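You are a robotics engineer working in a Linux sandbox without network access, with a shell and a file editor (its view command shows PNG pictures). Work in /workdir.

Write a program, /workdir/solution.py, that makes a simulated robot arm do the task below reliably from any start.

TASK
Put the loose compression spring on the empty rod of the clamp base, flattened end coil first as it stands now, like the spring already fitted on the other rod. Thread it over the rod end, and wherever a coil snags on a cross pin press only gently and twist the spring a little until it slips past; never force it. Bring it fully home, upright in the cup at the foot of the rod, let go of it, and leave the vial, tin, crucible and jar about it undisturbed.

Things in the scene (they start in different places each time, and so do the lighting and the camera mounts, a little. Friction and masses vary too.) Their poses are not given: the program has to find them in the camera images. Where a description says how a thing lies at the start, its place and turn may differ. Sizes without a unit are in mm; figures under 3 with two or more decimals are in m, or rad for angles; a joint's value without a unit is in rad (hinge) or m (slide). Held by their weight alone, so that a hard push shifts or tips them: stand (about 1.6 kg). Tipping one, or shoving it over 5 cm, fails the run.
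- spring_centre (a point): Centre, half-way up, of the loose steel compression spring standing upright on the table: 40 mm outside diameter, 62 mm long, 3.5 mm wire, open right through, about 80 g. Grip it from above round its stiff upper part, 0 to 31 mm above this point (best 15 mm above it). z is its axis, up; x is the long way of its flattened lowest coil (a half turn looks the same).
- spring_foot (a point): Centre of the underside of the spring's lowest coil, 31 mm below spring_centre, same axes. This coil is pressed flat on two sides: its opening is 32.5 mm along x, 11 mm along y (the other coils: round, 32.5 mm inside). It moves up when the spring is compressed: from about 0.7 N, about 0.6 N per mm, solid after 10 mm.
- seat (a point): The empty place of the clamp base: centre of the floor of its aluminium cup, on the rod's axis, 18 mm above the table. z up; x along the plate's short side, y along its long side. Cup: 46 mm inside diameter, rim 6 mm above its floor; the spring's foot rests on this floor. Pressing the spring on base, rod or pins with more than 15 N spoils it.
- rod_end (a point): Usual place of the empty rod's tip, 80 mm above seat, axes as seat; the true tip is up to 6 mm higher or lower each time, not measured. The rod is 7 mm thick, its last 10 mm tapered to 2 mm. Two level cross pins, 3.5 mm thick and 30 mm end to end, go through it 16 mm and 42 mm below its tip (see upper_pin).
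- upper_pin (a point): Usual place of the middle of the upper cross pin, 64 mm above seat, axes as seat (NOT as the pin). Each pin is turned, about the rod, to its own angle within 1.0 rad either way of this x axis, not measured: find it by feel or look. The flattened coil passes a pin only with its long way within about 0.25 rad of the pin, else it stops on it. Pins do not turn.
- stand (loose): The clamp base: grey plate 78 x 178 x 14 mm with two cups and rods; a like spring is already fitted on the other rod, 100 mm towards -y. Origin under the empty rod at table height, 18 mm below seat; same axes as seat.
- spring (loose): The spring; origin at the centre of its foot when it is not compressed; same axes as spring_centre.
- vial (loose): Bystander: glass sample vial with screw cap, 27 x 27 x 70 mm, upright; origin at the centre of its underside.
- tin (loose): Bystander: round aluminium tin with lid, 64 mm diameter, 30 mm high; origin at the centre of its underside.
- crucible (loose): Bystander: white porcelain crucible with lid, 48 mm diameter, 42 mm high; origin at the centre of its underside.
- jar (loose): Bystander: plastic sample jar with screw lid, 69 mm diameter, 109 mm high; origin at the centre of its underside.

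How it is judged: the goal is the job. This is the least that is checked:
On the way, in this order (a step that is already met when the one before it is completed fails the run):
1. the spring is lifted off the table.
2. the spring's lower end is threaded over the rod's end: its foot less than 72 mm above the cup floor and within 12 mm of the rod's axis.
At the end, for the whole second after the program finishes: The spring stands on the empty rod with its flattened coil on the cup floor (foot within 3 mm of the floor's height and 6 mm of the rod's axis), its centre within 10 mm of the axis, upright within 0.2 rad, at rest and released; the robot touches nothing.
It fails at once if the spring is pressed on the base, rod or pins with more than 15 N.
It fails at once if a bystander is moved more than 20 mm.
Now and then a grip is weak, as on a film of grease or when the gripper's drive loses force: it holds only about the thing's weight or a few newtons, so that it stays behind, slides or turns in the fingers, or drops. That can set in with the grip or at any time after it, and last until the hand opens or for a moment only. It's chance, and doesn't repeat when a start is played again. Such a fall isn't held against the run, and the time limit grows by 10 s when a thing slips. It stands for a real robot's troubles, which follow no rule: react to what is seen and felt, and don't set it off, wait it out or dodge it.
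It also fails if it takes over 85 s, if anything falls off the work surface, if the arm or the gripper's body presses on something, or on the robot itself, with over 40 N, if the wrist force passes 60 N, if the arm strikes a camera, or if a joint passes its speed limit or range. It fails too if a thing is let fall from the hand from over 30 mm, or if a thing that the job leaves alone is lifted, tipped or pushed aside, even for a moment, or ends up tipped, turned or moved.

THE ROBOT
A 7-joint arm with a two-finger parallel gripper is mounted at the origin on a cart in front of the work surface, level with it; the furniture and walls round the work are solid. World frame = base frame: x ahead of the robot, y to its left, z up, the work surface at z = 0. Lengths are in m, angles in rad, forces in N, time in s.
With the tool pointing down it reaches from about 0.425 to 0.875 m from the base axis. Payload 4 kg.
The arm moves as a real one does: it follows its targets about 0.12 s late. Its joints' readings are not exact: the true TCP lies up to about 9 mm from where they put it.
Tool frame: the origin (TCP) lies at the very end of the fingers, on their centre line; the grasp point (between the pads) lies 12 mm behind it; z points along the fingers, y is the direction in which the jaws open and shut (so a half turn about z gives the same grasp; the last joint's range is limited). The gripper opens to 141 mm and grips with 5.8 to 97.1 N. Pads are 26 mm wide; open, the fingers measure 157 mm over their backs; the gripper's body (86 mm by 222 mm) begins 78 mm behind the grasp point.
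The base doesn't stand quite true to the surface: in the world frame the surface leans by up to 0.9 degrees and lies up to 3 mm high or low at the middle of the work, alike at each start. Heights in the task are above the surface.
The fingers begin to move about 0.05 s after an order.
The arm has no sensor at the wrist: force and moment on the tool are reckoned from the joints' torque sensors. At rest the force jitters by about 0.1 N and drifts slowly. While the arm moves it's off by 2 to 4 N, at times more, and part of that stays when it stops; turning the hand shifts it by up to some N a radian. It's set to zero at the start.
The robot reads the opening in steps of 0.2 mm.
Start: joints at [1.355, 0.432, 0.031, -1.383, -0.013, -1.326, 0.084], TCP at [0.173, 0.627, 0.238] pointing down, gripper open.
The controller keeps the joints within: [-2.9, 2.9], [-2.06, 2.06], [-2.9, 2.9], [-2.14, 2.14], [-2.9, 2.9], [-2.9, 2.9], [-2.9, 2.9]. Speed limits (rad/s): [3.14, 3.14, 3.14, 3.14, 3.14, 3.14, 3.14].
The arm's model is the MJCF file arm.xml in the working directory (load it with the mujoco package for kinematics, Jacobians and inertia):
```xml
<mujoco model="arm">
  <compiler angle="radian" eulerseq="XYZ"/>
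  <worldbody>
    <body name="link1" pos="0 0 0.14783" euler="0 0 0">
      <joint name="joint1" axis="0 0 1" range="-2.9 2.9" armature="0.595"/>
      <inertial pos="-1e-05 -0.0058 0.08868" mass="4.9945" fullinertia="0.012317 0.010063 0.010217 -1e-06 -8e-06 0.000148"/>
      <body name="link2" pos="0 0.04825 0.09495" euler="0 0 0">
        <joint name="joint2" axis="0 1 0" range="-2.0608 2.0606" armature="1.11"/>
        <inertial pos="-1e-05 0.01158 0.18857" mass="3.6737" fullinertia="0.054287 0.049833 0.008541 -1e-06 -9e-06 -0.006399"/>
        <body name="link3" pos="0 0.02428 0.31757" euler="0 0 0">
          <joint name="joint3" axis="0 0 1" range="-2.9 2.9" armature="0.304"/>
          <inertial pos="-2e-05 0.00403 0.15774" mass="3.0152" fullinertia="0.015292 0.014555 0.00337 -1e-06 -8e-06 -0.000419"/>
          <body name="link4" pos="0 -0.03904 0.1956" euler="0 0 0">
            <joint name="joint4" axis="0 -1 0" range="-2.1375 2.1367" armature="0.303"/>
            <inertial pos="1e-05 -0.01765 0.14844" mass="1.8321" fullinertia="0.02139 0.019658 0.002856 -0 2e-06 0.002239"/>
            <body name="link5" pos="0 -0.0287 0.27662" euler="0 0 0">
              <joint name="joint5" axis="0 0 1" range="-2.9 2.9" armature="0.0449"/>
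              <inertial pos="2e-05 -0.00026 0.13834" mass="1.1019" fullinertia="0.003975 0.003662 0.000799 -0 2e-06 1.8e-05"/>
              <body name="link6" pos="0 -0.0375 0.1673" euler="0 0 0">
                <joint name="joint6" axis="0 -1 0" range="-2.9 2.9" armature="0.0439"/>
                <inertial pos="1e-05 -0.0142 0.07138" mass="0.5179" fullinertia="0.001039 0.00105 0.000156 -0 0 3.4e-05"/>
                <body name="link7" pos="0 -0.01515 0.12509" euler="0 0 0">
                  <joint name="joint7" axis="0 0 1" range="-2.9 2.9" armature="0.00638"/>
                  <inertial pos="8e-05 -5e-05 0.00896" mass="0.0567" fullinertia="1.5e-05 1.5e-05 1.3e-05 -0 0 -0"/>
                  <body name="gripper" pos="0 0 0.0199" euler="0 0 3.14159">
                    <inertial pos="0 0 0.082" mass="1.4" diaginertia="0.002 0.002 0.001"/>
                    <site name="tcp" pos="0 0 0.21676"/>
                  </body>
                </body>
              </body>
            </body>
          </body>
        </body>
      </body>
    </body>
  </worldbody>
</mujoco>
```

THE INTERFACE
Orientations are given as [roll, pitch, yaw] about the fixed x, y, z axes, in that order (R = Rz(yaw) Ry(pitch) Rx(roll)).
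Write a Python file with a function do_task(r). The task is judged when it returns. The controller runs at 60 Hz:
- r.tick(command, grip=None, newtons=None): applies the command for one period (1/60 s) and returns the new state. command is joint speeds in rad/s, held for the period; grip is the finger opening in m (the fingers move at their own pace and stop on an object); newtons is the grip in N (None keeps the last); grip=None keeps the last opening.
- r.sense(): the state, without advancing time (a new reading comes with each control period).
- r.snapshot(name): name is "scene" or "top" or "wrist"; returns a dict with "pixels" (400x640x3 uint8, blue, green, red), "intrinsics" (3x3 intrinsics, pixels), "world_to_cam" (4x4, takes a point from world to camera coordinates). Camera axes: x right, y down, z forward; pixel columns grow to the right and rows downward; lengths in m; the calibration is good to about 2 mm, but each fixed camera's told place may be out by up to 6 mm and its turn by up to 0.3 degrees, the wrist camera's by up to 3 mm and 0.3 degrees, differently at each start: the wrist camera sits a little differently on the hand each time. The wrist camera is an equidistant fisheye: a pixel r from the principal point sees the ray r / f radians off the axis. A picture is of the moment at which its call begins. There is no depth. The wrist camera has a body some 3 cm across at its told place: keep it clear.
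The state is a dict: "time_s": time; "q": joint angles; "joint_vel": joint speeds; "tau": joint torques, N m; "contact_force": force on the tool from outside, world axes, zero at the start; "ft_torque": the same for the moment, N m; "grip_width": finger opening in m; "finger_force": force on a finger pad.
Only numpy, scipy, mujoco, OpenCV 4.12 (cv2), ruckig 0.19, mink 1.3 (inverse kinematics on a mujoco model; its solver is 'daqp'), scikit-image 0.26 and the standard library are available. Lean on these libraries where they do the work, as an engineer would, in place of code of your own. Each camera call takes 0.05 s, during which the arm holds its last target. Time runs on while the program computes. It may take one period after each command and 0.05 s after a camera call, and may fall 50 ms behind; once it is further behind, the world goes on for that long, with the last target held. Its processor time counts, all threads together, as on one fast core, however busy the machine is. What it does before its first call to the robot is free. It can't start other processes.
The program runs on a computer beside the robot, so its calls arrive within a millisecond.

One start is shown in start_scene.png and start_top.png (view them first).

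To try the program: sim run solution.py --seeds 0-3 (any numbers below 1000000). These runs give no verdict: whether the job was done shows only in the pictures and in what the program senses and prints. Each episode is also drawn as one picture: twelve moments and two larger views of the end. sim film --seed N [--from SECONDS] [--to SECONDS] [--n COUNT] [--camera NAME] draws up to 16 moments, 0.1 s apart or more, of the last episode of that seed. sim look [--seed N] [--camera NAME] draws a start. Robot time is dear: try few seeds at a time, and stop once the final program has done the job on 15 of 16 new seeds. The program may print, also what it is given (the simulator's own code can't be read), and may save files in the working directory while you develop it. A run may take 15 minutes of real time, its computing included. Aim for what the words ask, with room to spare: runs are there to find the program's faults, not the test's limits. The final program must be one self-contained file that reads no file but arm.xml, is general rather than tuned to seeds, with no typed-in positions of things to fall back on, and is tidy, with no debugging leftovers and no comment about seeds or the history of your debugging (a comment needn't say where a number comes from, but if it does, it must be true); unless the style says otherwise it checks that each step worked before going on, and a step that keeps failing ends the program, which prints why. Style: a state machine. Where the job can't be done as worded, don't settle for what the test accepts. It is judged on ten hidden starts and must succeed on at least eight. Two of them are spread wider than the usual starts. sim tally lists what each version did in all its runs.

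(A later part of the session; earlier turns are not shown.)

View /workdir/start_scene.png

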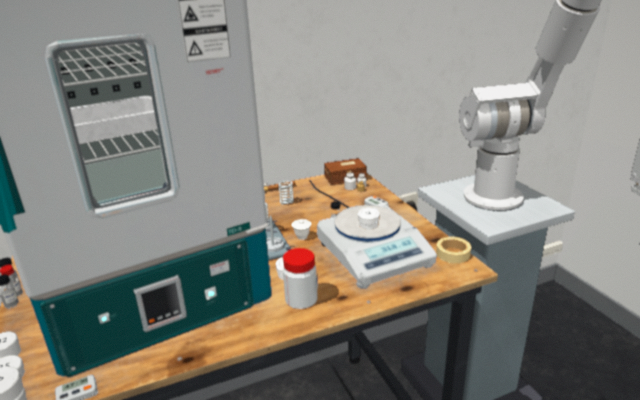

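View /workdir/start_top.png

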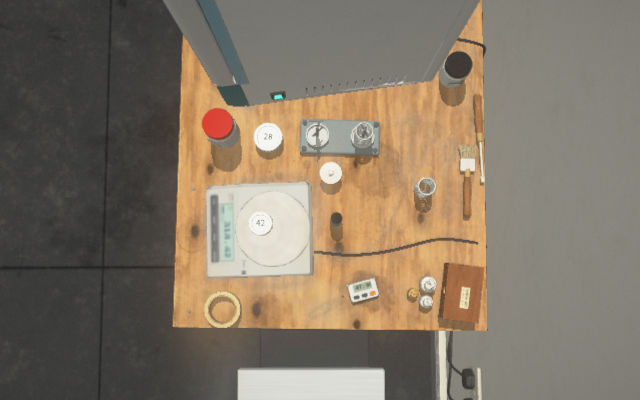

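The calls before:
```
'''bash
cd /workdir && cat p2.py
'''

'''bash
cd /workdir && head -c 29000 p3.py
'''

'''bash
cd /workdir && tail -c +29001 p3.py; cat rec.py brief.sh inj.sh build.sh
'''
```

```text


# ---------------------------------------------------------------------------------- the hand

GRASP_POINT = np.array([0, 0, -0.012])      # in the tool frame
GRIP_HEIGHT = 0.048                         # of the grasp point above the spring's foot
OPENING = 0.062
GRIP_NEWTONS = 15.0
LEAN = 0.385                                # puts the wrist camera above the grasp point
CARRY = 0.118                               # height of the spring's foot in transit
LEANS = LEAN + np.array([0, -0.1, 0.1, 0.19])
HEADINGS = np.arange(-12, 12) * np.pi / 12
BETWEEN_PINS = 0.032                        # depth of the foot below the tip while it is twisted
MIN_CLEARANCE = 0.006
SIDE_WALL_GAP = 0.015                       # between the bench's right edge and the room's wall
HOVER = 0.16                                # height of the grasp point in transit


def hand_on_spring(turn, lean):
    """The tool's pose in the frame of the spring it grips."""
    return on_axis(GRIP_HEIGHT, turn) @ pose(rotvec=(0, -lean, 0)) @ pose(rotvec=(np.pi, 0, 0)) @ pose(-GRASP_POINT)


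def drawn_back(tool):
    """The pose a little behind, from which a hand that leans far back can see what is under the fingers."""
    lean = np.arccos(-tool[2, 2])
    return tool @ pose(-0.16 * max(lean - LEAN, 0) * np.array([np.cos(lean), 0, np.sin(lean)]))


def raised(tool):
    """The pose straight above, from which the fingers and a spring in them clear all that stands on the bench."""
    return pose((0, 0, HOVER - apply(tool, GRASP_POINT)[2])) @ tool


def backed_off(tool):
    return pose((0, 0, 0.03)) @ tool @ pose((0, 0, -0.03))


def box(xs, ys, zs):
    """Points on the lower face and the corners of a box in the tool frame."""
    lower = itertools.product(*(np.linspace(*span, 2 + int((span[1] - span[0]) / 0.02)) for span in (xs, ys)), zs[1:])
    return np.array([*lower, *itertools.product(xs, ys, zs[:1])])


HAND_BODY = np.concatenate([
    box((-0.028, 0.028), (-0.112, 0.112), (-0.213, -0.100)),    # housing
    box((-0.020, 0.020), (-0.085, 0.085), (-0.100, -0.090)),    # finger slides
    box((-0.062, -0.028), (-0.020, 0.020), (-0.125, -0.088)),   # fitting on the back
    box((0.058, 0.093), (-0.003, 0.033), (-0.214, -0.179))])    # wrist camera
FINGERS = np.concatenate([box((-0.013, 0.013), (-OPENING / 2 - 0.008, OPENING / 2 + 0.008), (-0.01, 0)),
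                          box((-0.015, 0.015), (-OPENING / 2 - 0.016, OPENING / 2 + 0.016), (-0.09, -0.04))])
HAND = np.concatenate([HAND_BODY, FINGERS])
WRIST, WRIST_RADIUS = np.array([0, 0, -0.362]), 0.095


class Room:
    """The walls and obstacles, as the top camera saw them, and the hand's distance from them."""

    def __init__(self, bench, stand, spring):
        self.walls = bench.find_walls(stand)
        self.obstacles = bench.find_obstacles(stand, spring)
        self.seen_stand = stand
        self.to_seen = np.eye(4)

    def register(self, stand):
        """Tie the room to where the arm, with its own errors, finds the stand."""
        self.to_seen = self.seen_stand @ inv(stand)

    def wall_gaps(self, tool):
        hand, wrist = (apply(self.to_seen @ tool, points)[..., :2] for points in (HAND, WRIST))
        return np.array([min(((hand - point) @ normal).min(), (wrist - point) @ normal - WRIST_RADIUS) + behind
                         for (point, normal), behind in zip(self.walls, (0, SIDE_WALL_GAP))])

    def facing_wall(self):
        return np.arctan2(*-self.walls[0][1][::-1])

    def clearance(self, tool, at_rod=False):
        points = apply(self.to_seen @ tool, HAND)
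        cells = ((points[:, :2] - BenchMap.CORNER) / BenchMap.CELL).T
        beside = [(height, map_coordinates(distances, cells, order=0, mode="nearest"))
                  for height, distances in self.obstacles]
        for rod in apply(self.seen_stand, np.array([(0, 2 * PLATE_MIDDLE, 0), (0, 0, 0)]))[:1 if at_rod else 2]:
            off_axis = np.linalg.norm(points[:, :2] - rod[:2], axis=1)
            beside.append((USUAL_TIP + 0.006, np.maximum(off_axis - COIL - WIRE, 0)))
        gaps = [np.hypot(gap, np.maximum(points[:, 2] - height, 0)).min() for height, gap in beside]
        return min(*gaps, *self.wall_gaps(tool))

    def free_spots(self):
        """A few places within reach that are farthest from everything."""
        cells = np.indices(BenchMap.SHAPE)[:, ::20, ::20].reshape(2, -1)
        xy = BenchMap.CORNER + BenchMap.CELL * cells.T
        gaps = np.min([distances[tuple(cells)] for _, distances in self.obstacles]
                      + [(xy - point) @ normal for point, normal in self.walls], axis=0)
        gaps[np.abs(np.linalg.norm(xy, axis=1) - 0.58) > 0.12] = 0
        return [inv(self.to_seen) @ pose((*xy[k], 0)) for k in np.argsort(-gaps)[:4] if gaps[k] > 0.05]

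    def keep_off_walls(self, tool, gap):
        for (_, normal), have in zip(self.walls, self.wall_gaps(tool)):
            tool = pose((*normal * max(gap - have, 0), 0)) @ tool
        return tool


# ------------------------------------------------------------------------------------ motion

TICK = 1 / 60
LAG_TICKS = 7
JOINT_SPEEDS = np.array([1.3, 1.2, 1.3, 1.3, 1.6, 1.6, 2.0])


class Kinematics:
    """Turns straight moves of the hand into joint paths."""

    def __init__(self):
        model = mujoco.MjModel.from_xml_path("arm.xml")
        self.arm = mink.Configuration(model)
        self.reach = mink.FrameTask("tcp", "site", position_cost=1.0, orientation_cost=0.3)
        self.tasks = [self.reach, mink.DampingTask(model, 0.004 * np.array([1.5, 1, 2, 1, 1, 1, 0.4]))]
        self.limits = [mink.ConfigurationLimit(model, min_distance_from_limits=0.04)]

    def tool(self, q):
        self.arm.update(q)
        return self.arm.get_transform_frame_to_world("tcp", "site").as_matrix()

    def solve(self, tool, q):
        self.arm.update(q)
        self.reach.set_target(mink.SE3.from_matrix(tool))
        for _ in range(12):
            step = mink.solve_ik(self.arm, self.tasks, 1.0, "daqp", limits=self.limits)
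            self.arm.integrate_inplace(step / max(1, np.abs(step).max() / 0.2), 1.0)
            if np.linalg.norm(self.reach.compute_error(self.arm)) < 3e-5:
                return self.arm.q.copy()
        return None

    def line(self, q, goal, turn=None, room=None):
        """Joint angles from q to the goal pose, or None. With a room, the way bends round base and walls."""
        start = self.tool(q)
        if turn is None:
            turn = wrap(heading(goal) - heading(start))
        rest = Rotation.from_matrix((inv(start) @ on_axis(0, -turn) @ goal)[:3, :3]).as_rotvec()
        here, there = apply(start, GRASP_POINT), apply(goal, GRASP_POINT)
        count = 2 + int(max(np.linalg.norm(there - here) / 0.025, abs(turn) / 0.15, np.linalg.norm(rest) / 0.1))
        path = [q]
        for s in np.linspace(0, 1, count + 1)[1:]:
            tool = on_axis(0, s * turn) @ start @ pose(rotvec=s * rest)
            tool[:3, 3] = here + s * (there - here) - tool[:3, :3] @ GRASP_POINT
            if room and s < 1:
                level = apply(tool, GRASP_POINT)[:2]
                radius = np.interp(s, (0, 1), np.linalg.norm([here[:2], there[:2]], axis=1))
                tool[:2, 3] += radius * unit(level) - level
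                ends = np.interp(s, (0, 1), [room.wall_gaps(end).min() for end in (start, goal)])
                tool = room.keep_off_walls(tool, min(ends, 0.035))
            path.append(self.solve(tool, path[-1]))
            if path[-1] is None:
                return None
        return np.array(path)

    def route(self, q, goal, room):
        """A path through free space, turning whichever way the last joint allows."""
        turn = wrap(heading(goal) - heading(self.tool(q)))
        for way in (turn, turn - np.copysign(2 * np.pi, turn)):
            if abs(q[6] - way) < 3.8:
                path = self.line(q, goal, way, room)
                if path is not None:
                    return path
        return None


class Arm:
    """Follows joint paths, allowing for the servos' standing offset, and works the gripper."""

    def __init__(self, robot, kinematics):
        self.robot, self.kinematics = robot, kinematics
        self.state = robot.sense()
        self.q = self.state["q"].copy()                 # the joint angles wanted
        self.sent = deque([self.q] * 30, maxlen=30)     # the targets of the last half second
        self.offsets = []                               # target less reading, whenever the arm is calm
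        self.offset = np.zeros(7)
        self.lifts = deque([0.0] * 48, maxlen=48)       # the upward force of late
        self.opening = None

    def tick(self, q=None):
        if q is not None:
            self.q = q
        target = self.q + self.offset
        self.state = self.robot.tick((target - self.sent[-1]) / TICK, self.opening, GRIP_NEWTONS)
        self.sent.append(target)
        self.lifts.append(self.state["contact_force"][2])
        if self.state["time_s"] > 3 and np.abs(target - self.sent[0]).max() < 0.025:
            self.offsets.append(self.sent[-1 - LAG_TICKS] - self.state["q"])

    def wait(self, seconds):
        for _ in range(round(seconds / TICK)):
            self.tick()

    def push(self):
        """The rise of the upward force over the last half second, which leaves out the reading's drift."""
        lifts = np.array(self.lifts)
        return lifts[-3:].mean() - lifts[:18].mean()

    def tool(self):
        return self.kinematics.tool(self.state["q"])

    def follow(self, path, speed, stop=None, spin=2.0, ramp=0.35):
        """Run a path. Returns False, halted where the arm then is, if stop() becomes true."""
        if path is None:
            raise Failure("the arm cannot reach there")
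        tools = [self.kinematics.tool(q) for q in path]
        spans = [max(np.linalg.norm(b[:3, 3] - a[:3, 3]) / speed, abs(wrap(heading(b) - heading(a))) / spin)
                 for a, b in itertools.pairwise(tools)]
        spans = np.maximum(spans, (np.abs(np.diff(path, axis=0)) / JOINT_SPEEDS).max(1))
        knots = np.r_[0, np.cumsum(spans + 1e-3)]
        offset = np.median(self.offsets, axis=0) if self.offsets else self.offset
        curve = CubicSpline(knots, path + np.outer(1 - knots / knots[-1], self.offset - offset))
        self.offset = offset
        timing, profile = ruckig.InputParameter(1), ruckig.Trajectory(1)
        timing.target_position, timing.max_velocity = [knots[-1]], [1.0]
        timing.max_acceleration, timing.max_jerk = [1 / ramp], [3 / ramp ** 2]
        ruckig.Ruckig(1).calculate(timing, profile)
        for t in np.arange(TICK, profile.duration + TICK, TICK):
            self.tick(curve(profile.at_time(min(t, profile.duration))[0][0]))
            if stop and stop():
                if speed < 0.05:
                    self.tick(self.sent[-LAG_TICKS] - self.offset)
                return False
        return True

    def move(self, goal, speed, stop=None, spin=1.0, ramp=0.35):
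        return self.follow(self.kinematics.line(self.q, goal), speed, stop, spin, ramp)

    def rise(self, height, speed, stop=None):
        return self.move(pose((0, 0, height)) @ self.kinematics.tool(self.q), speed, stop)

    def set_fingers(self, opening):
        """Order the opening and wait until the fingers have stopped."""
        self.opening = opening
        widths = deque(maxlen=10)
        for _ in range(round(2.5 / TICK)):
            self.tick()
            widths.append(self.state["grip_width"])
            if len(widths) == widths.maxlen and np.ptp(widths) < 0.0003:
                break

    def holding(self):
        return 0.034 < self.state["grip_width"] < 0.044


# ---------------------------------------------------------------------------------- planning

# The hand's pose in the spring's frame, and the spring's turns in the stand's frame at the two pins.
Plan = namedtuple("Plan", "hand turns")


def pin_turns(rod):
    """Pairs of turns that pass both pins, with the twist between them made either way round."""
    twist = wrap(rod.pins[1] - rod.pins[0], np.pi)
    pairs = []
    for way in (twist, twist - np.copysign(np.pi, twist)):
        if abs(way) < 2.0:
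            for play in (0.04, 0.12, 0.17):     # of the 0.25 rad that the coil allows, used to shorten the twist
                spare = np.clip(way / 2, -play, play)
                pairs.append((np.array([rod.pins[0] + spare, rod.pins[0] + way - spare]), abs(spare)))
    return pairs


def plan_cost(gap, lean, facing, turns, spare):
    return -min(gap, 0.025) + 0.06 * abs(lean - LEAN) + 0.002 * (abs(wrap(facing)) + np.ptp(turns)) + 0.06 * spare


def plan_grasp(kinematics, room, q, spring, stand, rod):
    """The plan with most room both at the spring and through the whole twist on the rod, or None.

    With it comes the spring's pose, by half a turn different if the plan grasps it so.
    """
    between = rod.tip - BETWEEN_PINS
    options = []
    for (turns, spare), lean, facing in itertools.product(pin_turns(rod), LEANS, room.facing_wall() + HEADINGS):
        hand = hand_on_spring(facing - heading(stand) - turns.mean(), lean)
        stops = [stand @ on_axis(height, turn) @ hand for height, turn in
                 ((CARRY, turns[0]), (between, turns[0]), (between, turns.mean()), (between, turns[1]), (SEAT, turns[1]))]
        at_rod = min(room.wall_gaps(stop).min() for stop in stops[1:4])
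        if at_rod < MIN_CLEARANCE:
            continue
        at_rod = min(at_rod, *(room.clearance(stops[k], at_rod=True) for k in (1, 4)))
        for flip in (0, np.pi):
            grasp = spring @ on_axis(0, flip) @ hand
            gap = min(at_rod, room.clearance(grasp))
            cost = plan_cost(gap, lean, facing, turns, spare) - 0.2 * min(at_rod, 0.04)
            if gap > MIN_CLEARANCE:
                options.append((cost, grasp, stops, Plan(hand, turns)))
    for _, grasp, stops, plan in sorted(options, key=lambda option: option[0]):
        legs = [(raised(drawn_back(grasp)), True), (grasp, False), (raised(grasp), False), (drawn_back(stops[0]), True)]
        if can_do(kinematics, room, q, legs + [(stop, False) for stop in stops[1:]]):
            return plan, grasp @ inv(plan.hand)
    return None


def plan_regrasp(kinematics, room, q, stand, rod, hanging, turn):
    """The plan to grasp a spring that hangs on a pin, set it upright and twist it past the lower pin, or None."""
    options = []
    for (turns, spare), lean, facing in itertools.product(pin_turns(rod._replace(pins=(turn, rod.pins[1]))),
                                                          (*LEANS, 0.18), room.facing_wall() + HEADINGS):
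        turns[0] = turn
        hand = hand_on_spring(facing - heading(stand) - turns.mean(), lean)
        stops = [stand @ spring @ hand for spring in (hanging @ on_axis(0, turn), on_axis(hanging[2, 3], turn),
                                                      on_axis(hanging[2, 3], turns[1]), on_axis(SEAT, turns[1]))]
        if min(room.wall_gaps(stop).min() for stop in stops[:2]) > MIN_CLEARANCE:
            gaps = [room.clearance(stop, at_rod=True) for stop in stops]
            if min(gaps[:2]) > MIN_CLEARANCE:       # a twist that is cut short can go on with another grasp
                options.append((plan_cost(min(gaps), lean, facing, turns, spare), stops, Plan(hand, turns)))
    for _, stops, plan in sorted(options, key=lambda option: option[0]):
        if can_do(kinematics, room, q, [(backed_off(stops[0]), True)] + [(stop, False) for stop in stops]):
            return plan
    return None


def plan_shift(kinematics, room, q, spring, hands, goals):
    """The roomiest hand on the spring and goal for moving it on the bench, or None."""
    options = []
    for hand in hands:
        if (gap := room.clearance(spring @ hand)) > MIN_CLEARANCE / 2:
            options += [(min(gap, room.clearance(goal @ hand)), hand, goal) for goal in goals]
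    for gap, hand, goal in sorted(options, key=lambda option: -option[0]):
        legs = [(raised(spring @ hand), True), (spring @ hand, False), (raised(spring @ hand), False),
                (raised(goal @ hand), True), (goal @ hand, False)]
        if gap > MIN_CLEARANCE / 2 and can_do(kinematics, room, q, legs):
            return hand, goal
    return None


def plan_turn_on_bench(kinematics, room, q, spring, stand, rod):
    """A shift that turns the spring where it stands, after which there is a plan; or None."""
    hands = [hand_on_spring(facing, lean) for lean in LEANS[:2] for facing in HEADINGS]
    for turn in (0.6, -0.6, 1.1, -1.1, np.pi / 2):
        turned = spring @ on_axis(0, turn)
        if plan_grasp(kinematics, room, q, turned, stand, rod):
            if shift := plan_shift(kinematics, room, q, spring, hands, [turned]):
                return shift
    return None


def plan_stand_up(kinematics, room, q, place):
    """A shift that stands a lying spring on a free spot, or else lays it there so that it can be; or None."""
    def hands(leans):
        return [pose((-0.004, 0, 0)) @ hand_on_spring(turn, sign * lean)
                for lean in leans for turn, sign in ((0, 1), (np.pi, -1))]

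    spots = [spot @ on_axis(0, turn) for spot in room.free_spots() for turn in HEADINGS]
    slanting = hands((0.75, 0.9))
    if shift := plan_shift(kinematics, room, q, lying(place), slanting, spots):
        return shift
    roomiest = sorted(map(lying, spots), key=lambda laid: -max(room.clearance(laid @ hand) for hand in slanting))
    handy = list(itertools.islice((laid for laid in roomiest if plan_shift(kinematics, room, q, laid, slanting, spots)), 3))
    return plan_shift(kinematics, room, q, lying(place), hands((1.2, np.pi / 2, np.pi - 1.2)), handy)


def can_do(kinematics, room, q, legs):
    """Whether the arm can go along the legs, each a goal and whether it is reached through free space."""
    if not all(within_reach(goal) for goal, _ in legs):
        return False
    for goal, free in legs:
        path = kinematics.route(q, goal, room) if free else kinematics.line(q, goal)
        if path is None:
            return False
        q = path[-1]
    return True


def within_reach(tool):
    """A quick test that the wrist is not nearer the shoulder than the elbow can fold."""
    return np.linalg.norm(apply(tool, WRIST) - (0, 0, 0.243)) > 0.44
```

```text


# ----------------------------------------------------------------------------------- the job

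# Views of the rod: the hand's place ahead and to the left of it, and its turn.
SURVEY_VIEWS = [(-0.035, 0.015, 0), (-0.005, 0.05, 0.4), (0.005, 0.015, 0), (-0.005, -0.02, -0.4)]
INSPECTION_VIEWS = [(0, 0, 0), (-0.05, 0.015, 0), (-0.015, 0.05, 0)]
FALLEN_VIEWS = [(-0.09, 0.015, 0), (-0.02, 0.07, 0), (-0.02, -0.04, 0)]
GENTLE = 3.5            # N of push that ends a descent
CREEP = 0.015           # m/s of a descent on the rod
TWIST_STEP = 0.3        # rad between looks
NUDGES = (0, 0.2, -0.2, 0.4, -0.4, 0.65, -0.65)     # twists tried on a snag
MAX_VISITS = 5          # to any one state
SHUT = 0.02             # opening ordered to grip
WIDE = 0.14             # opening that frees the wrist camera's view
SURVEY_HEIGHT, INSPECTION_HEIGHT = 0.138, 0.18      # of the grasp point
STANDING = (0.003, 0.003, 0.002, 0.004, 0.004, 0.1)     # spreads of a spring that stands on the bench


class Slip(Exception):
    """The spring has left the fingers or moved in them."""


class Job:
    """The state machine. Each state is a method that checks its work and returns the next state."""

    def __init__(self, robot):
        self.robot = robot
        self.kinematics = Kinematics()
        self.arm = Arm(robot, self.kinematics)
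        self.aside = self.arm.tool()
        self.mount = np.eye(4)      # correction to the wrist camera's told pose
        self.room = self.stand = self.rod = None
        self.spring = None          # its pose where it last stood
        self.plan = None
        self.shift = None           # the hand on the spring and the goal, for a move on the bench
        self.hanging = None         # the pose in the stand's frame of a spring that hangs on a pin
        self.fallen = None          # the place of a spring that lies on the bench
        self.first_sight = None     # the bench and the spring at the start
        self.held = None            # the spring's pose in the tool frame
        self.turn = 0               # of the held spring in the stand's frame
        self.trouble = None

    def run(self):
        visits = Counter()
        state = self.look_around
        while state:
            name = state.__name__.replace("_", " ")
            visits[name] += 1
            if visits[name] > MAX_VISITS:
                raise Failure(f"'{name}' keeps failing: {self.trouble}")
            self.say(name)
            try:
                state = state()
            except Slip as slip:
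                state = self.retry(self.after_slip, str(slip))

    def say(self, text):
        print(f"{self.arm.state['time_s']:5.1f} s  {text}")

    def retry(self, state, trouble):
        self.trouble = trouble
        self.say(f"  {trouble}")
        return state

    # Helpers.

    def look(self, settle=0.2):
        """A wrist picture, and the tool's pose when it was taken."""
        self.arm.wait(settle)
        tool = self.arm.tool()
        view = View(self.robot.snapshot("wrist"), fisheye=True)
        view.from_world = self.mount @ view.from_world
        return view, tool

    def travel(self, goal, stop=None):
        return self.arm.follow(self.kinematics.route(self.arm.q, goal, self.room), 0.45, stop)

    def rise_clear(self, height):
        """Bring the grasp point straight up to a height above the bench."""
        rise = height - apply(inv(self.stand) @ self.arm.tool(), GRASP_POINT)[2]
        if rise > 0.002:
            self.arm.rise(rise, 0.15)

    def view_from(self, place, height, spots):
        """Yield pictures of a place on the bench from the spots, facing the first way that is within reach."""
        def viewpoint(facing, ahead, left, turn):
            above = on_axis(height - GRIP_HEIGHT, facing + turn - heading(place())) @ pose((ahead, left, 0))
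            return self.room.keep_off_walls(place() @ above @ hand_on_spring(0, LEAN), 0.025)

        def reachable(facing):
            q = self.arm.q
            for spot in spots:
                path = self.kinematics.route(q, viewpoint(facing, *spot), self.room)
                if path is None or abs(path[-1, 3]) > 2.07:     # leave the elbow some room
                    return False
                q = path[-1]
            return True

        self.arm.opening = WIDE
        facing = next(filter(reachable, self.room.facing_wall() + np.array([0, -0.8, -1.4, -2.0, -2.7])), None)
        if facing is None:
            raise Failure("the wrist camera cannot be brought there")
        for spot in spots:
            self.travel(viewpoint(facing, *spot))
            yield self.look()[0]

    def view_rod(self, height, spots):
        """Pictures of the rod, and the stand's pose in each."""
        views, stands = [], []
        for view in self.view_from(lambda: self.stand, height, spots):
            stand, share = locate_plate(view, self.stand)
            if share > 0.2:
                views.append(view)
                stands.append(stand)
                self.stand = stand
                self.room.register(stand)
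        if len(views) < 2:
            raise Failure("the wrist camera does not see the clamp base")
        return views, stands

    def dropped(self):
        return not self.arm.holding()

    def pressed(self):
        return self.dropped() or self.arm.push() > GENTLE

    def bumped(self):
        return self.arm.push() > 2 * GENTLE

    def check_holding(self):
        if self.dropped():
            raise Slip("the spring has left the fingers")

    def measure_held(self, tolerance):
        """Measure the spring in the hand against the bench; it must be where it was."""
        view, tool = self.look()
        self.check_holding()
        spring, share = fit_spring(view, tool @ self.held, (0.003, 0.003, 0.005, 0.03, 0.03, 0.1))
        change = inv(tool @ self.held) @ spring
        self.say(f"  #held {share:.2f} {change[:3,3]*1e3} {change[:2,2]} {heading(change):.3f} w {self.arm.state['grip_width']:.4f} {self.arm.state['finger_force']:.1f}")
        if share > 0.4:
            self.held = inv(tool) @ spring
        if share <= 0.4 or np.linalg.norm(change[:3, 3]) > tolerance:
            raise Slip("the spring has moved in the fingers")

    def on_rod(self, height, turn):
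        """The tool's pose that puts the held spring on the rod's axis."""
        return self.stand @ on_axis(height, turn) @ inv(self.held)

    def foot_height(self):
        return (inv(self.stand) @ self.arm.tool() @ self.held)[2, 3]

    def sight_rod(self, after_travel=False):
        """Measure the stand afresh past the held spring. Returns how far the spring has slid in the fingers."""
        view, tool = self.look()
        self.check_holding()
        spring = tool @ self.held
        stand, shares = track_rod(view, self.stand, self.rod, tool, self.held, after_travel)
        old = self.stand
        if max(shares) > 0.5:
            self.stand = stand
        moved, score = find_top_coil([view], [spring], upright_guesses(steps(0.006, 0.0015), steps(0.024, 0.004)), 2)
        _, unmoved = find_top_coil([view], [spring], upright_guesses(steps(0.001, 0.0005), steps(0.004, 0.002)), 0)
        slid = moved[:3, 3]
        rel = inv(self.stand) @ spring
        self.say(f"  #rod {np.round(shares,2)} moved {((inv(old) @ self.stand)[:3,3]*1e3).round(1)} foot {(rel[:3,3]*1e3).round(1)} turn {heading(rel):.2f} slid {slid*1e3} {score:.2f} {unmoved:.2f} w {self.arm.state['grip_width']:.4f} {self.arm.state['finger_force']:.1f}")
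        return slid if score > max(0.75, unmoved + 0.2) else np.zeros(3)

    def follow_slide(self):
        """Sight the rod with the spring threaded, allowing for a slide along its axis."""
        slid = self.sight_rod()[2]
        if slid:
            self.say(f"  the spring has slid {1000 * slid:.0f} mm in the fingers")
            self.held = self.held @ on_axis(slid)
            if not 0.034 < apply(inv(self.held), GRASP_POINT)[2] < LENGTH:
                raise Slip("the spring is no longer gripped by its upper part")

    def lower(self, height):
        """Go gently down the rod. Returns False if the spring is stopped short of the height."""
        arrived = self.arm.move(self.on_rod(height, self.turn), CREEP, self.pressed, ramp=0.25)
        self.check_holding()
        self.say(f"  #lower {arrived} {self.foot_height()*1e3:.1f} {self.arm.push():.1f}")
        return arrived or self.foot_height() < max(height, SEAT) + 0.002

    def has_room(self, height, turn):
        self.room.register(self.stand)
        return self.room.clearance(self.on_rod(height, turn), at_rod=True) > 0.002

    def twist(self, turn, height):
        """Twist the spring on the rod. Returns False if the hand runs out of room on the way."""
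        for step in np.linspace(self.turn, turn, 1 + int(np.ceil(abs(turn - self.turn) / TWIST_STEP)))[1:]:
            if not self.has_room(height, step):
                return False
            self.arm.move(self.on_rod(height, step), CREEP, self.dropped, spin=0.35, ramp=0.5)
            self.turn = step
            self.follow_slide()
        return True

    def work_down(self, height):
        """Lower the spring to the height. Where it snags, ease off and twist it a little until it slips past."""
        turn = self.turn
        for nudge in NUDGES:
            if nudge:
                touching = self.foot_height() + 0.005
                if not self.has_room(touching, turn + nudge):
                    continue
                self.say(f"  snagged {1000 * (touching - SEAT):.0f} mm above the cup floor, twisting")
                self.arm.move(self.on_rod(touching, self.turn), CREEP)
                self.twist(turn + nudge, touching)
            if self.lower(height):
                return True
        return False

    # States.

    def look_around(self):
        bench = BenchMap(View(self.robot.snapshot("top"), fisheye=False))
        self.stand = bench.find_stand()
        self.spring, match = bench.find_spring()
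        self.say(f"  #{match:.2f}")
        if match < 0.55:
            return self.retry(self.look_around, "the top camera sees no upright spring")
        self.first_sight = bench, self.spring
        self.room = Room(bench, self.stand, self.spring)
        return self.survey_rod

    def survey_rod(self):
        spring = self.room.to_seen @ self.spring
        stand, rod, mount, shares = measure_rod(*self.view_rod(SURVEY_HEIGHT, SURVEY_VIEWS))
        self.say(f"  #{rod} {shares} {mount[:3,3]*1e3} {stand[:3,2]} wall {(self.room.seen_stand[:2,3]-self.room.walls[0][0])@self.room.walls[0][1]:.3f}")
        self.stand, self.rod, self.mount = stand, rod, mount @ self.mount
        self.room.register(stand)
        self.spring = inv(self.room.to_seen) @ spring
        if min(shares[2:]) < 0.35:
            return self.retry(self.survey_rod, "the cross pins are not seen clearly")
        return self.choose_grasp

    def choose_grasp(self):
        scene = self.kinematics, self.room, self.arm.q, self.spring, self.stand, self.rod
        if found := plan_grasp(*scene):
            self.plan, self.spring = found
            self.say(f"  #{self.plan.turns} lean {np.arccos(-self.plan.hand[2,2]):.2f} grasp {heading(self.spring @ self.plan.hand):.2f}")
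            return self.grasp_spring
        self.shift = plan_turn_on_bench(*scene)
        if self.shift is None:
            raise Failure("there is no grasp that leaves the hand room to twist the spring on the rod")
        return self.retry(self.shift_spring, "the spring must first be turned on the bench")

    def close_in_on_spring(self, hand):
        """Measure the standing spring from above and bring the open fingers near it. False if it is not there."""
        self.travel(raised(drawn_back(self.spring @ hand)))
        view, _ = self.look()
        spring, match = search_spring(view, self.spring, 0.02, 0.002)
        spring, share = fit_spring(view, spring, STANDING)
        self.say(f"  #{match:.2f} {share:.2f} {(inv(self.spring) @ spring)[:3,3]*1e3} {heading(inv(self.spring) @ spring):.2f}")
        if match < 0.55 or share < 0.5:
            self.trouble = "the spring is not where it was seen"
            return self.search_bench
        change, self.spring = inv(self.spring) @ spring, spring
        if abs(heading(change)) > 0.15:
            self.trouble = "the flattened coil lies at another angle than planned for"
            return self.choose_grasp
        self.arm.move(spring @ on_axis(0.035) @ hand, 0.2)
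        self.spring, _ = fit_spring(self.look()[0], spring, STANDING)
        return None

    def grip(self, spring, hand):
        """Go the last way to the spring and close the fingers on it."""
        self.held = inv(hand)
        if not self.arm.move(spring @ hand, 0.045, self.bumped):
            raise Slip("the hand met something on its way to the spring")
        self.arm.wait(0.2)
        self.arm.set_fingers(SHUT)
        self.check_holding()

    def grasp_spring(self):
        self.arm.opening = OPENING
        if instead := self.close_in_on_spring(self.plan.hand):
            return self.retry(instead, self.trouble)
        self.grip(self.spring, self.plan.hand)
        self.measure_held(0.007)
        self.arm.rise(0.01, 0.05)
        self.measure_held(0.003)
        return self.carry

    def shift_spring(self):
        """Move the spring on the bench: turn it, stand it up, or lay it where it can be stood up."""
        hand, goal = self.shift
        self.arm.opening = OPENING
        if not is_upright(self.spring):
            self.travel(raised(self.spring @ hand))
            self.arm.move(pose((0, 0, 0.04)) @ self.spring @ hand, 0.2, self.bumped)
        elif instead := self.close_in_on_spring(hand):
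            return self.retry(instead, self.trouble)
        self.grip(self.spring, hand)
        self.arm.move(raised(self.spring @ hand), 0.2, self.dropped)
        self.check_holding()
        self.spring = goal
        self.travel(raised(goal @ hand), self.dropped)
        self.check_holding()
        return self.put_down

    def put_down(self):
        """Set the held spring gently on the bench."""
        down = self.spring @ inv(self.held)
        if self.arm.tool()[2, 3] > down[2, 3] + 0.035:
            self.arm.move(pose((0, 0, 0.03)) @ down, 0.15, self.bumped)
        self.arm.move(pose((0, 0, -0.003)) @ down, 0.025, self.pressed)
        self.arm.set_fingers(OPENING)
        self.rise_clear(HOVER)
        if is_upright(self.spring):
            return self.choose_grasp
        self.fallen = self.spring @ inv(lying(np.eye(4)))
        return self.view_fallen

    def carry(self):
        self.arm.move(self.spring @ on_axis(CARRY) @ inv(self.held), 0.2, self.dropped)
        self.measure_held(0.003)
        self.turn = self.plan.turns[0]
        self.travel(drawn_back(self.on_rod(CARRY, self.turn)), self.dropped)
        self.check_holding()
        return self.thread

    def thread(self):
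        """Over the rod's end and past the upper pin."""
        if self.sight_rod(after_travel=True).any():
            raise Slip("the spring has moved in the fingers")
        self.arm.move(self.on_rod(self.rod.tip + 0.005, self.turn), 0.03, self.dropped)
        self.follow_slide()
        if not self.lower(self.rod.tip - 0.008):
            return self.retry(self.take_off_rod, "the spring stops on the rod's end")
        self.follow_slide()
        if not self.work_down(self.rod.tip - BETWEEN_PINS):
            return self.retry(self.take_off_rod, "the spring does not pass the upper pin")
        self.follow_slide()
        return self.pass_lower_pin

    def pass_lower_pin(self):
        if not self.twist(self.plan.turns[1], self.rod.tip - BETWEEN_PINS):
            self.lower(self.rod.tip - PIN_DEPTHS[1])
            return self.retry(self.let_go, "the hand has no room to twist the spring further")
        if not self.work_down(self.rod.tip - PIN_DEPTHS[1] - 0.011):
            return self.retry(self.let_go, "the spring does not pass the lower pin")
        self.follow_slide()
        return self.bring_home

    def bring_home(self):
        if not self.work_down(SEAT - 0.004):
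            return self.retry(self.let_go, "the spring stops short of the cup floor")
        return self.let_go

    def let_go(self):
        if self.arm.holding():
            self.arm.rise(0.002, CREEP)
        self.arm.set_fingers(OPENING)
        self.rise_clear(INSPECTION_HEIGHT)
        return self.inspect

    def inspect(self):
        """Look for the spring on the rod, by where its top coil is."""
        views, stands = self.view_rod(INSPECTION_HEIGHT, INSPECTION_VIEWS)
        spring, score = find_top_coil(views, stands, upright_guesses(steps(0.005, 0.001), np.arange(SEAT - 0.003, self.rod.tip, 0.003)))
        self.say(f"  #inspect {spring[:3,3]*1e3} {score:.2f}")
        if score > 0.55 and spring[2, 3] < SEAT + 0.008:
            self.say("the spring stands in the cup")
            return None
        self.hanging, score = max((spring, score), find_top_coil(views, stands, hanging_guesses(self.rod), 6, 0.05), key=lambda f: f[1])
        self.say(f"  #hanging {self.hanging[:3,3]*1e3} {self.hanging[:2,2]} {score:.2f}")
        if score < 0.55:
            return self.retry(self.search_bench, "the spring is not on the rod")
        return self.retry(self.regrasp, f"the spring hangs {1000 * (self.hanging[2, 3] - SEAT):.0f} mm above the cup floor")

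    def regrasp(self):
        """Take hold again of a spring that hangs on a pin, and set it upright."""
        plan = plan_regrasp(self.kinematics, self.room, self.arm.q, self.stand, self.rod, self.hanging, self.turn)
        if plan is None:
            raise Failure("the hand has no room to take hold of the spring on the rod")
        spring, height = self.hanging @ on_axis(0, self.turn), self.hanging[2, 3]
        self.arm.opening = OPENING
        self.travel(backed_off(self.stand @ spring @ plan.hand))
        self.grip(self.stand @ spring, plan.hand)
        self.arm.move(self.on_rod(height + 0.002, self.turn), CREEP, self.dropped, spin=0.35)
        self.sight_rod(after_travel=True)
        if height > self.rod.tip - BETWEEN_PINS + 0.005:
            return self.take_off_rod
        view, tool = self.look(0)
        turned = find_flat_turn(view, tool @ self.held)
        self.say(f"  #turned {turned:.2f} from {self.turn:.2f}")
        self.held = self.held @ on_axis(0, turned)
        self.turn += turned
        self.plan = Plan(plan.hand, (self.turn, self.turn + wrap(plan.turns[1] - self.turn, np.pi)))
        return self.pass_lower_pin

    def take_off_rod(self):
        """Carry the spring back to where it stood, to start afresh."""
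        self.arm.move(self.on_rod(CARRY + 0.005, self.turn), 0.04, self.dropped)
        self.check_holding()
        for turn in sorted(HEADINGS, key=abs):
            spring = self.spring @ on_axis(0, turn)
            above, down = (spring @ on_axis(height) @ inv(self.held) for height in (CARRY, 0))
            path = self.kinematics.route(self.arm.q, above, self.room)
            if (path is not None and self.kinematics.line(path[-1], down) is not None
                    and self.room.clearance(down) > MIN_CLEARANCE):
                self.spring = spring
                self.travel(above, self.dropped)
                self.measure_held(np.inf)
                return self.put_down
        raise Failure("there is no way to put the spring back")

    def after_slip(self):
        foot = (inv(self.stand) @ self.arm.tool() @ self.held)[:3, 3]
        if np.hypot(*foot[:2]) < 0.04:
            return self.take_off_rod if self.arm.holding() and foot[2] > self.rod.tip else self.let_go
        if self.arm.holding():
            return self.put_down
        self.arm.set_fingers(OPENING)
        self.rise_clear(HOVER)
        return self.choose_grasp if foot[2] < 0.015 and is_upright(self.spring) else self.search_bench

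    def search_bench(self):
        """Get out of the top camera's way, and find the spring again."""
        self.travel(self.aside)
        bench = BenchMap(View(self.robot.snapshot("top"), fisheye=False))
        spring, match = bench.find_spring()
        fallen, score = bench.find_fallen(*self.first_sight)
        self.say(f"  #{match:.2f} {score:.2f} {fallen[:2,3]}")
        standing = match > 0.6
        if not standing and score < 0.3:
            raise Failure("the spring is nowhere to be seen")
        self.room = Room(bench, bench.find_stand(), spring if standing else fallen)
        self.room.register(self.stand)
        if standing:
            self.spring = inv(self.room.to_seen) @ spring
            return self.choose_grasp
        self.fallen = inv(self.room.to_seen) @ fallen
        return self.retry(self.view_fallen, "the spring has fallen over")

    def view_fallen(self):
        self.fallen, score = fit_lying(list(self.view_from(lambda: self.fallen, SURVEY_HEIGHT, FALLEN_VIEWS)), self.fallen)
        self.say(f"  #{score:.2f} {self.fallen[:3,3]} {heading(self.fallen):.2f}")
        if score < 0.4:
            return self.retry(self.search_bench, "the fallen spring is not where it was seen")
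        self.spring = lying(self.fallen)
        self.shift = plan_stand_up(self.kinematics, self.room, self.arm.q, self.fallen)
        if self.shift is None:
            raise Failure("the hand has no room to pick up the fallen spring")
        return self.shift_spring


def do_task(r):
    np.set_printoptions(precision=3, suppress=True)
    try:
        Job(r).run()
    except Failure as failure:
        print(f"Stopped: {failure}")
```

```text


import pickle,time,traceback,os
_do=do_task
class Rec:
    def __init__(s,r):s.r=r;s.log=[];s.shots=[];s.last=None
    def sense(s):s.last=s.r.sense();return s.last
    def tick(s,c,grip=None,newtons=None):
        I=globals().get('INJ')
        if I and I[0] in MARK and not MARK.get('over'):
            dt=s.last['time_s']-MARK[I[0]]-I[1]
            if dt>0 and (dt>I[2] or grip>.05):MARK['over']=1
            elif dt>0:grip=I[3] if len(I)>3 else .0415
        s.last=s.r.tick(c,grip,newtons);j=JOB[0];s.log.append((j.arm.q,s.last,j.arm.q+j.arm.offset));return s.last
    def snapshot(s,n):
        d=s.r.snapshot(n);j=JOB[0];s.shots.append(dict(d,n=n,s=s.last,job={k:(tuple(v) if isinstance(v,tuple) else v) for k,v in vars(j).items() if k in('stand','rod','held','mount','spring','plan')}));return d
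JOB=[None];MARK={}
_say=Job.say
def _s(self,t):
    if t=='choose grasp' and t not in MARK and 'PINERR' in globals():self.rod=self.rod._replace(pins=self.rod.pins+PINERR)
    MARK.setdefault(t,self.arm.state['time_s']);_say(self,t)
Job.say=_s
_run=Job.run
def _r(self):JOB[0]=self;return _run(self)
Job.run=_r
def do_task(r):
    R=Rec(r)
    try:_do(R)
    except Exception:print(traceback.format_exc())
    n=len([f for f in os.listdir('/workdir/data') if f.startswith('r')])
    f=f'/workdir/data/r{n}_{time.time_ns()%1000}.pk';pickle.dump((R.shots,R.log),open(f,'wb'));print(f)
grep -E "^seed.*ran|peaks|Stopped|#Rod|lean|inspect \[|data/|^ +[0-9.]+ s    [a-z]|cup$|Error|line " $1 | sed 's/(forces smoothed.*limit)//; s/np.float64//' | cut -c1-175
# name seed setting
(cat dev.py; echo "$3") > dev_$1.py; sim run dev_$1.py --seeds $2 > out_$1.txt 2>&1
cat p1.py p2.py p3.py > solution.py; cat solution.py rec.py > dev.py
```

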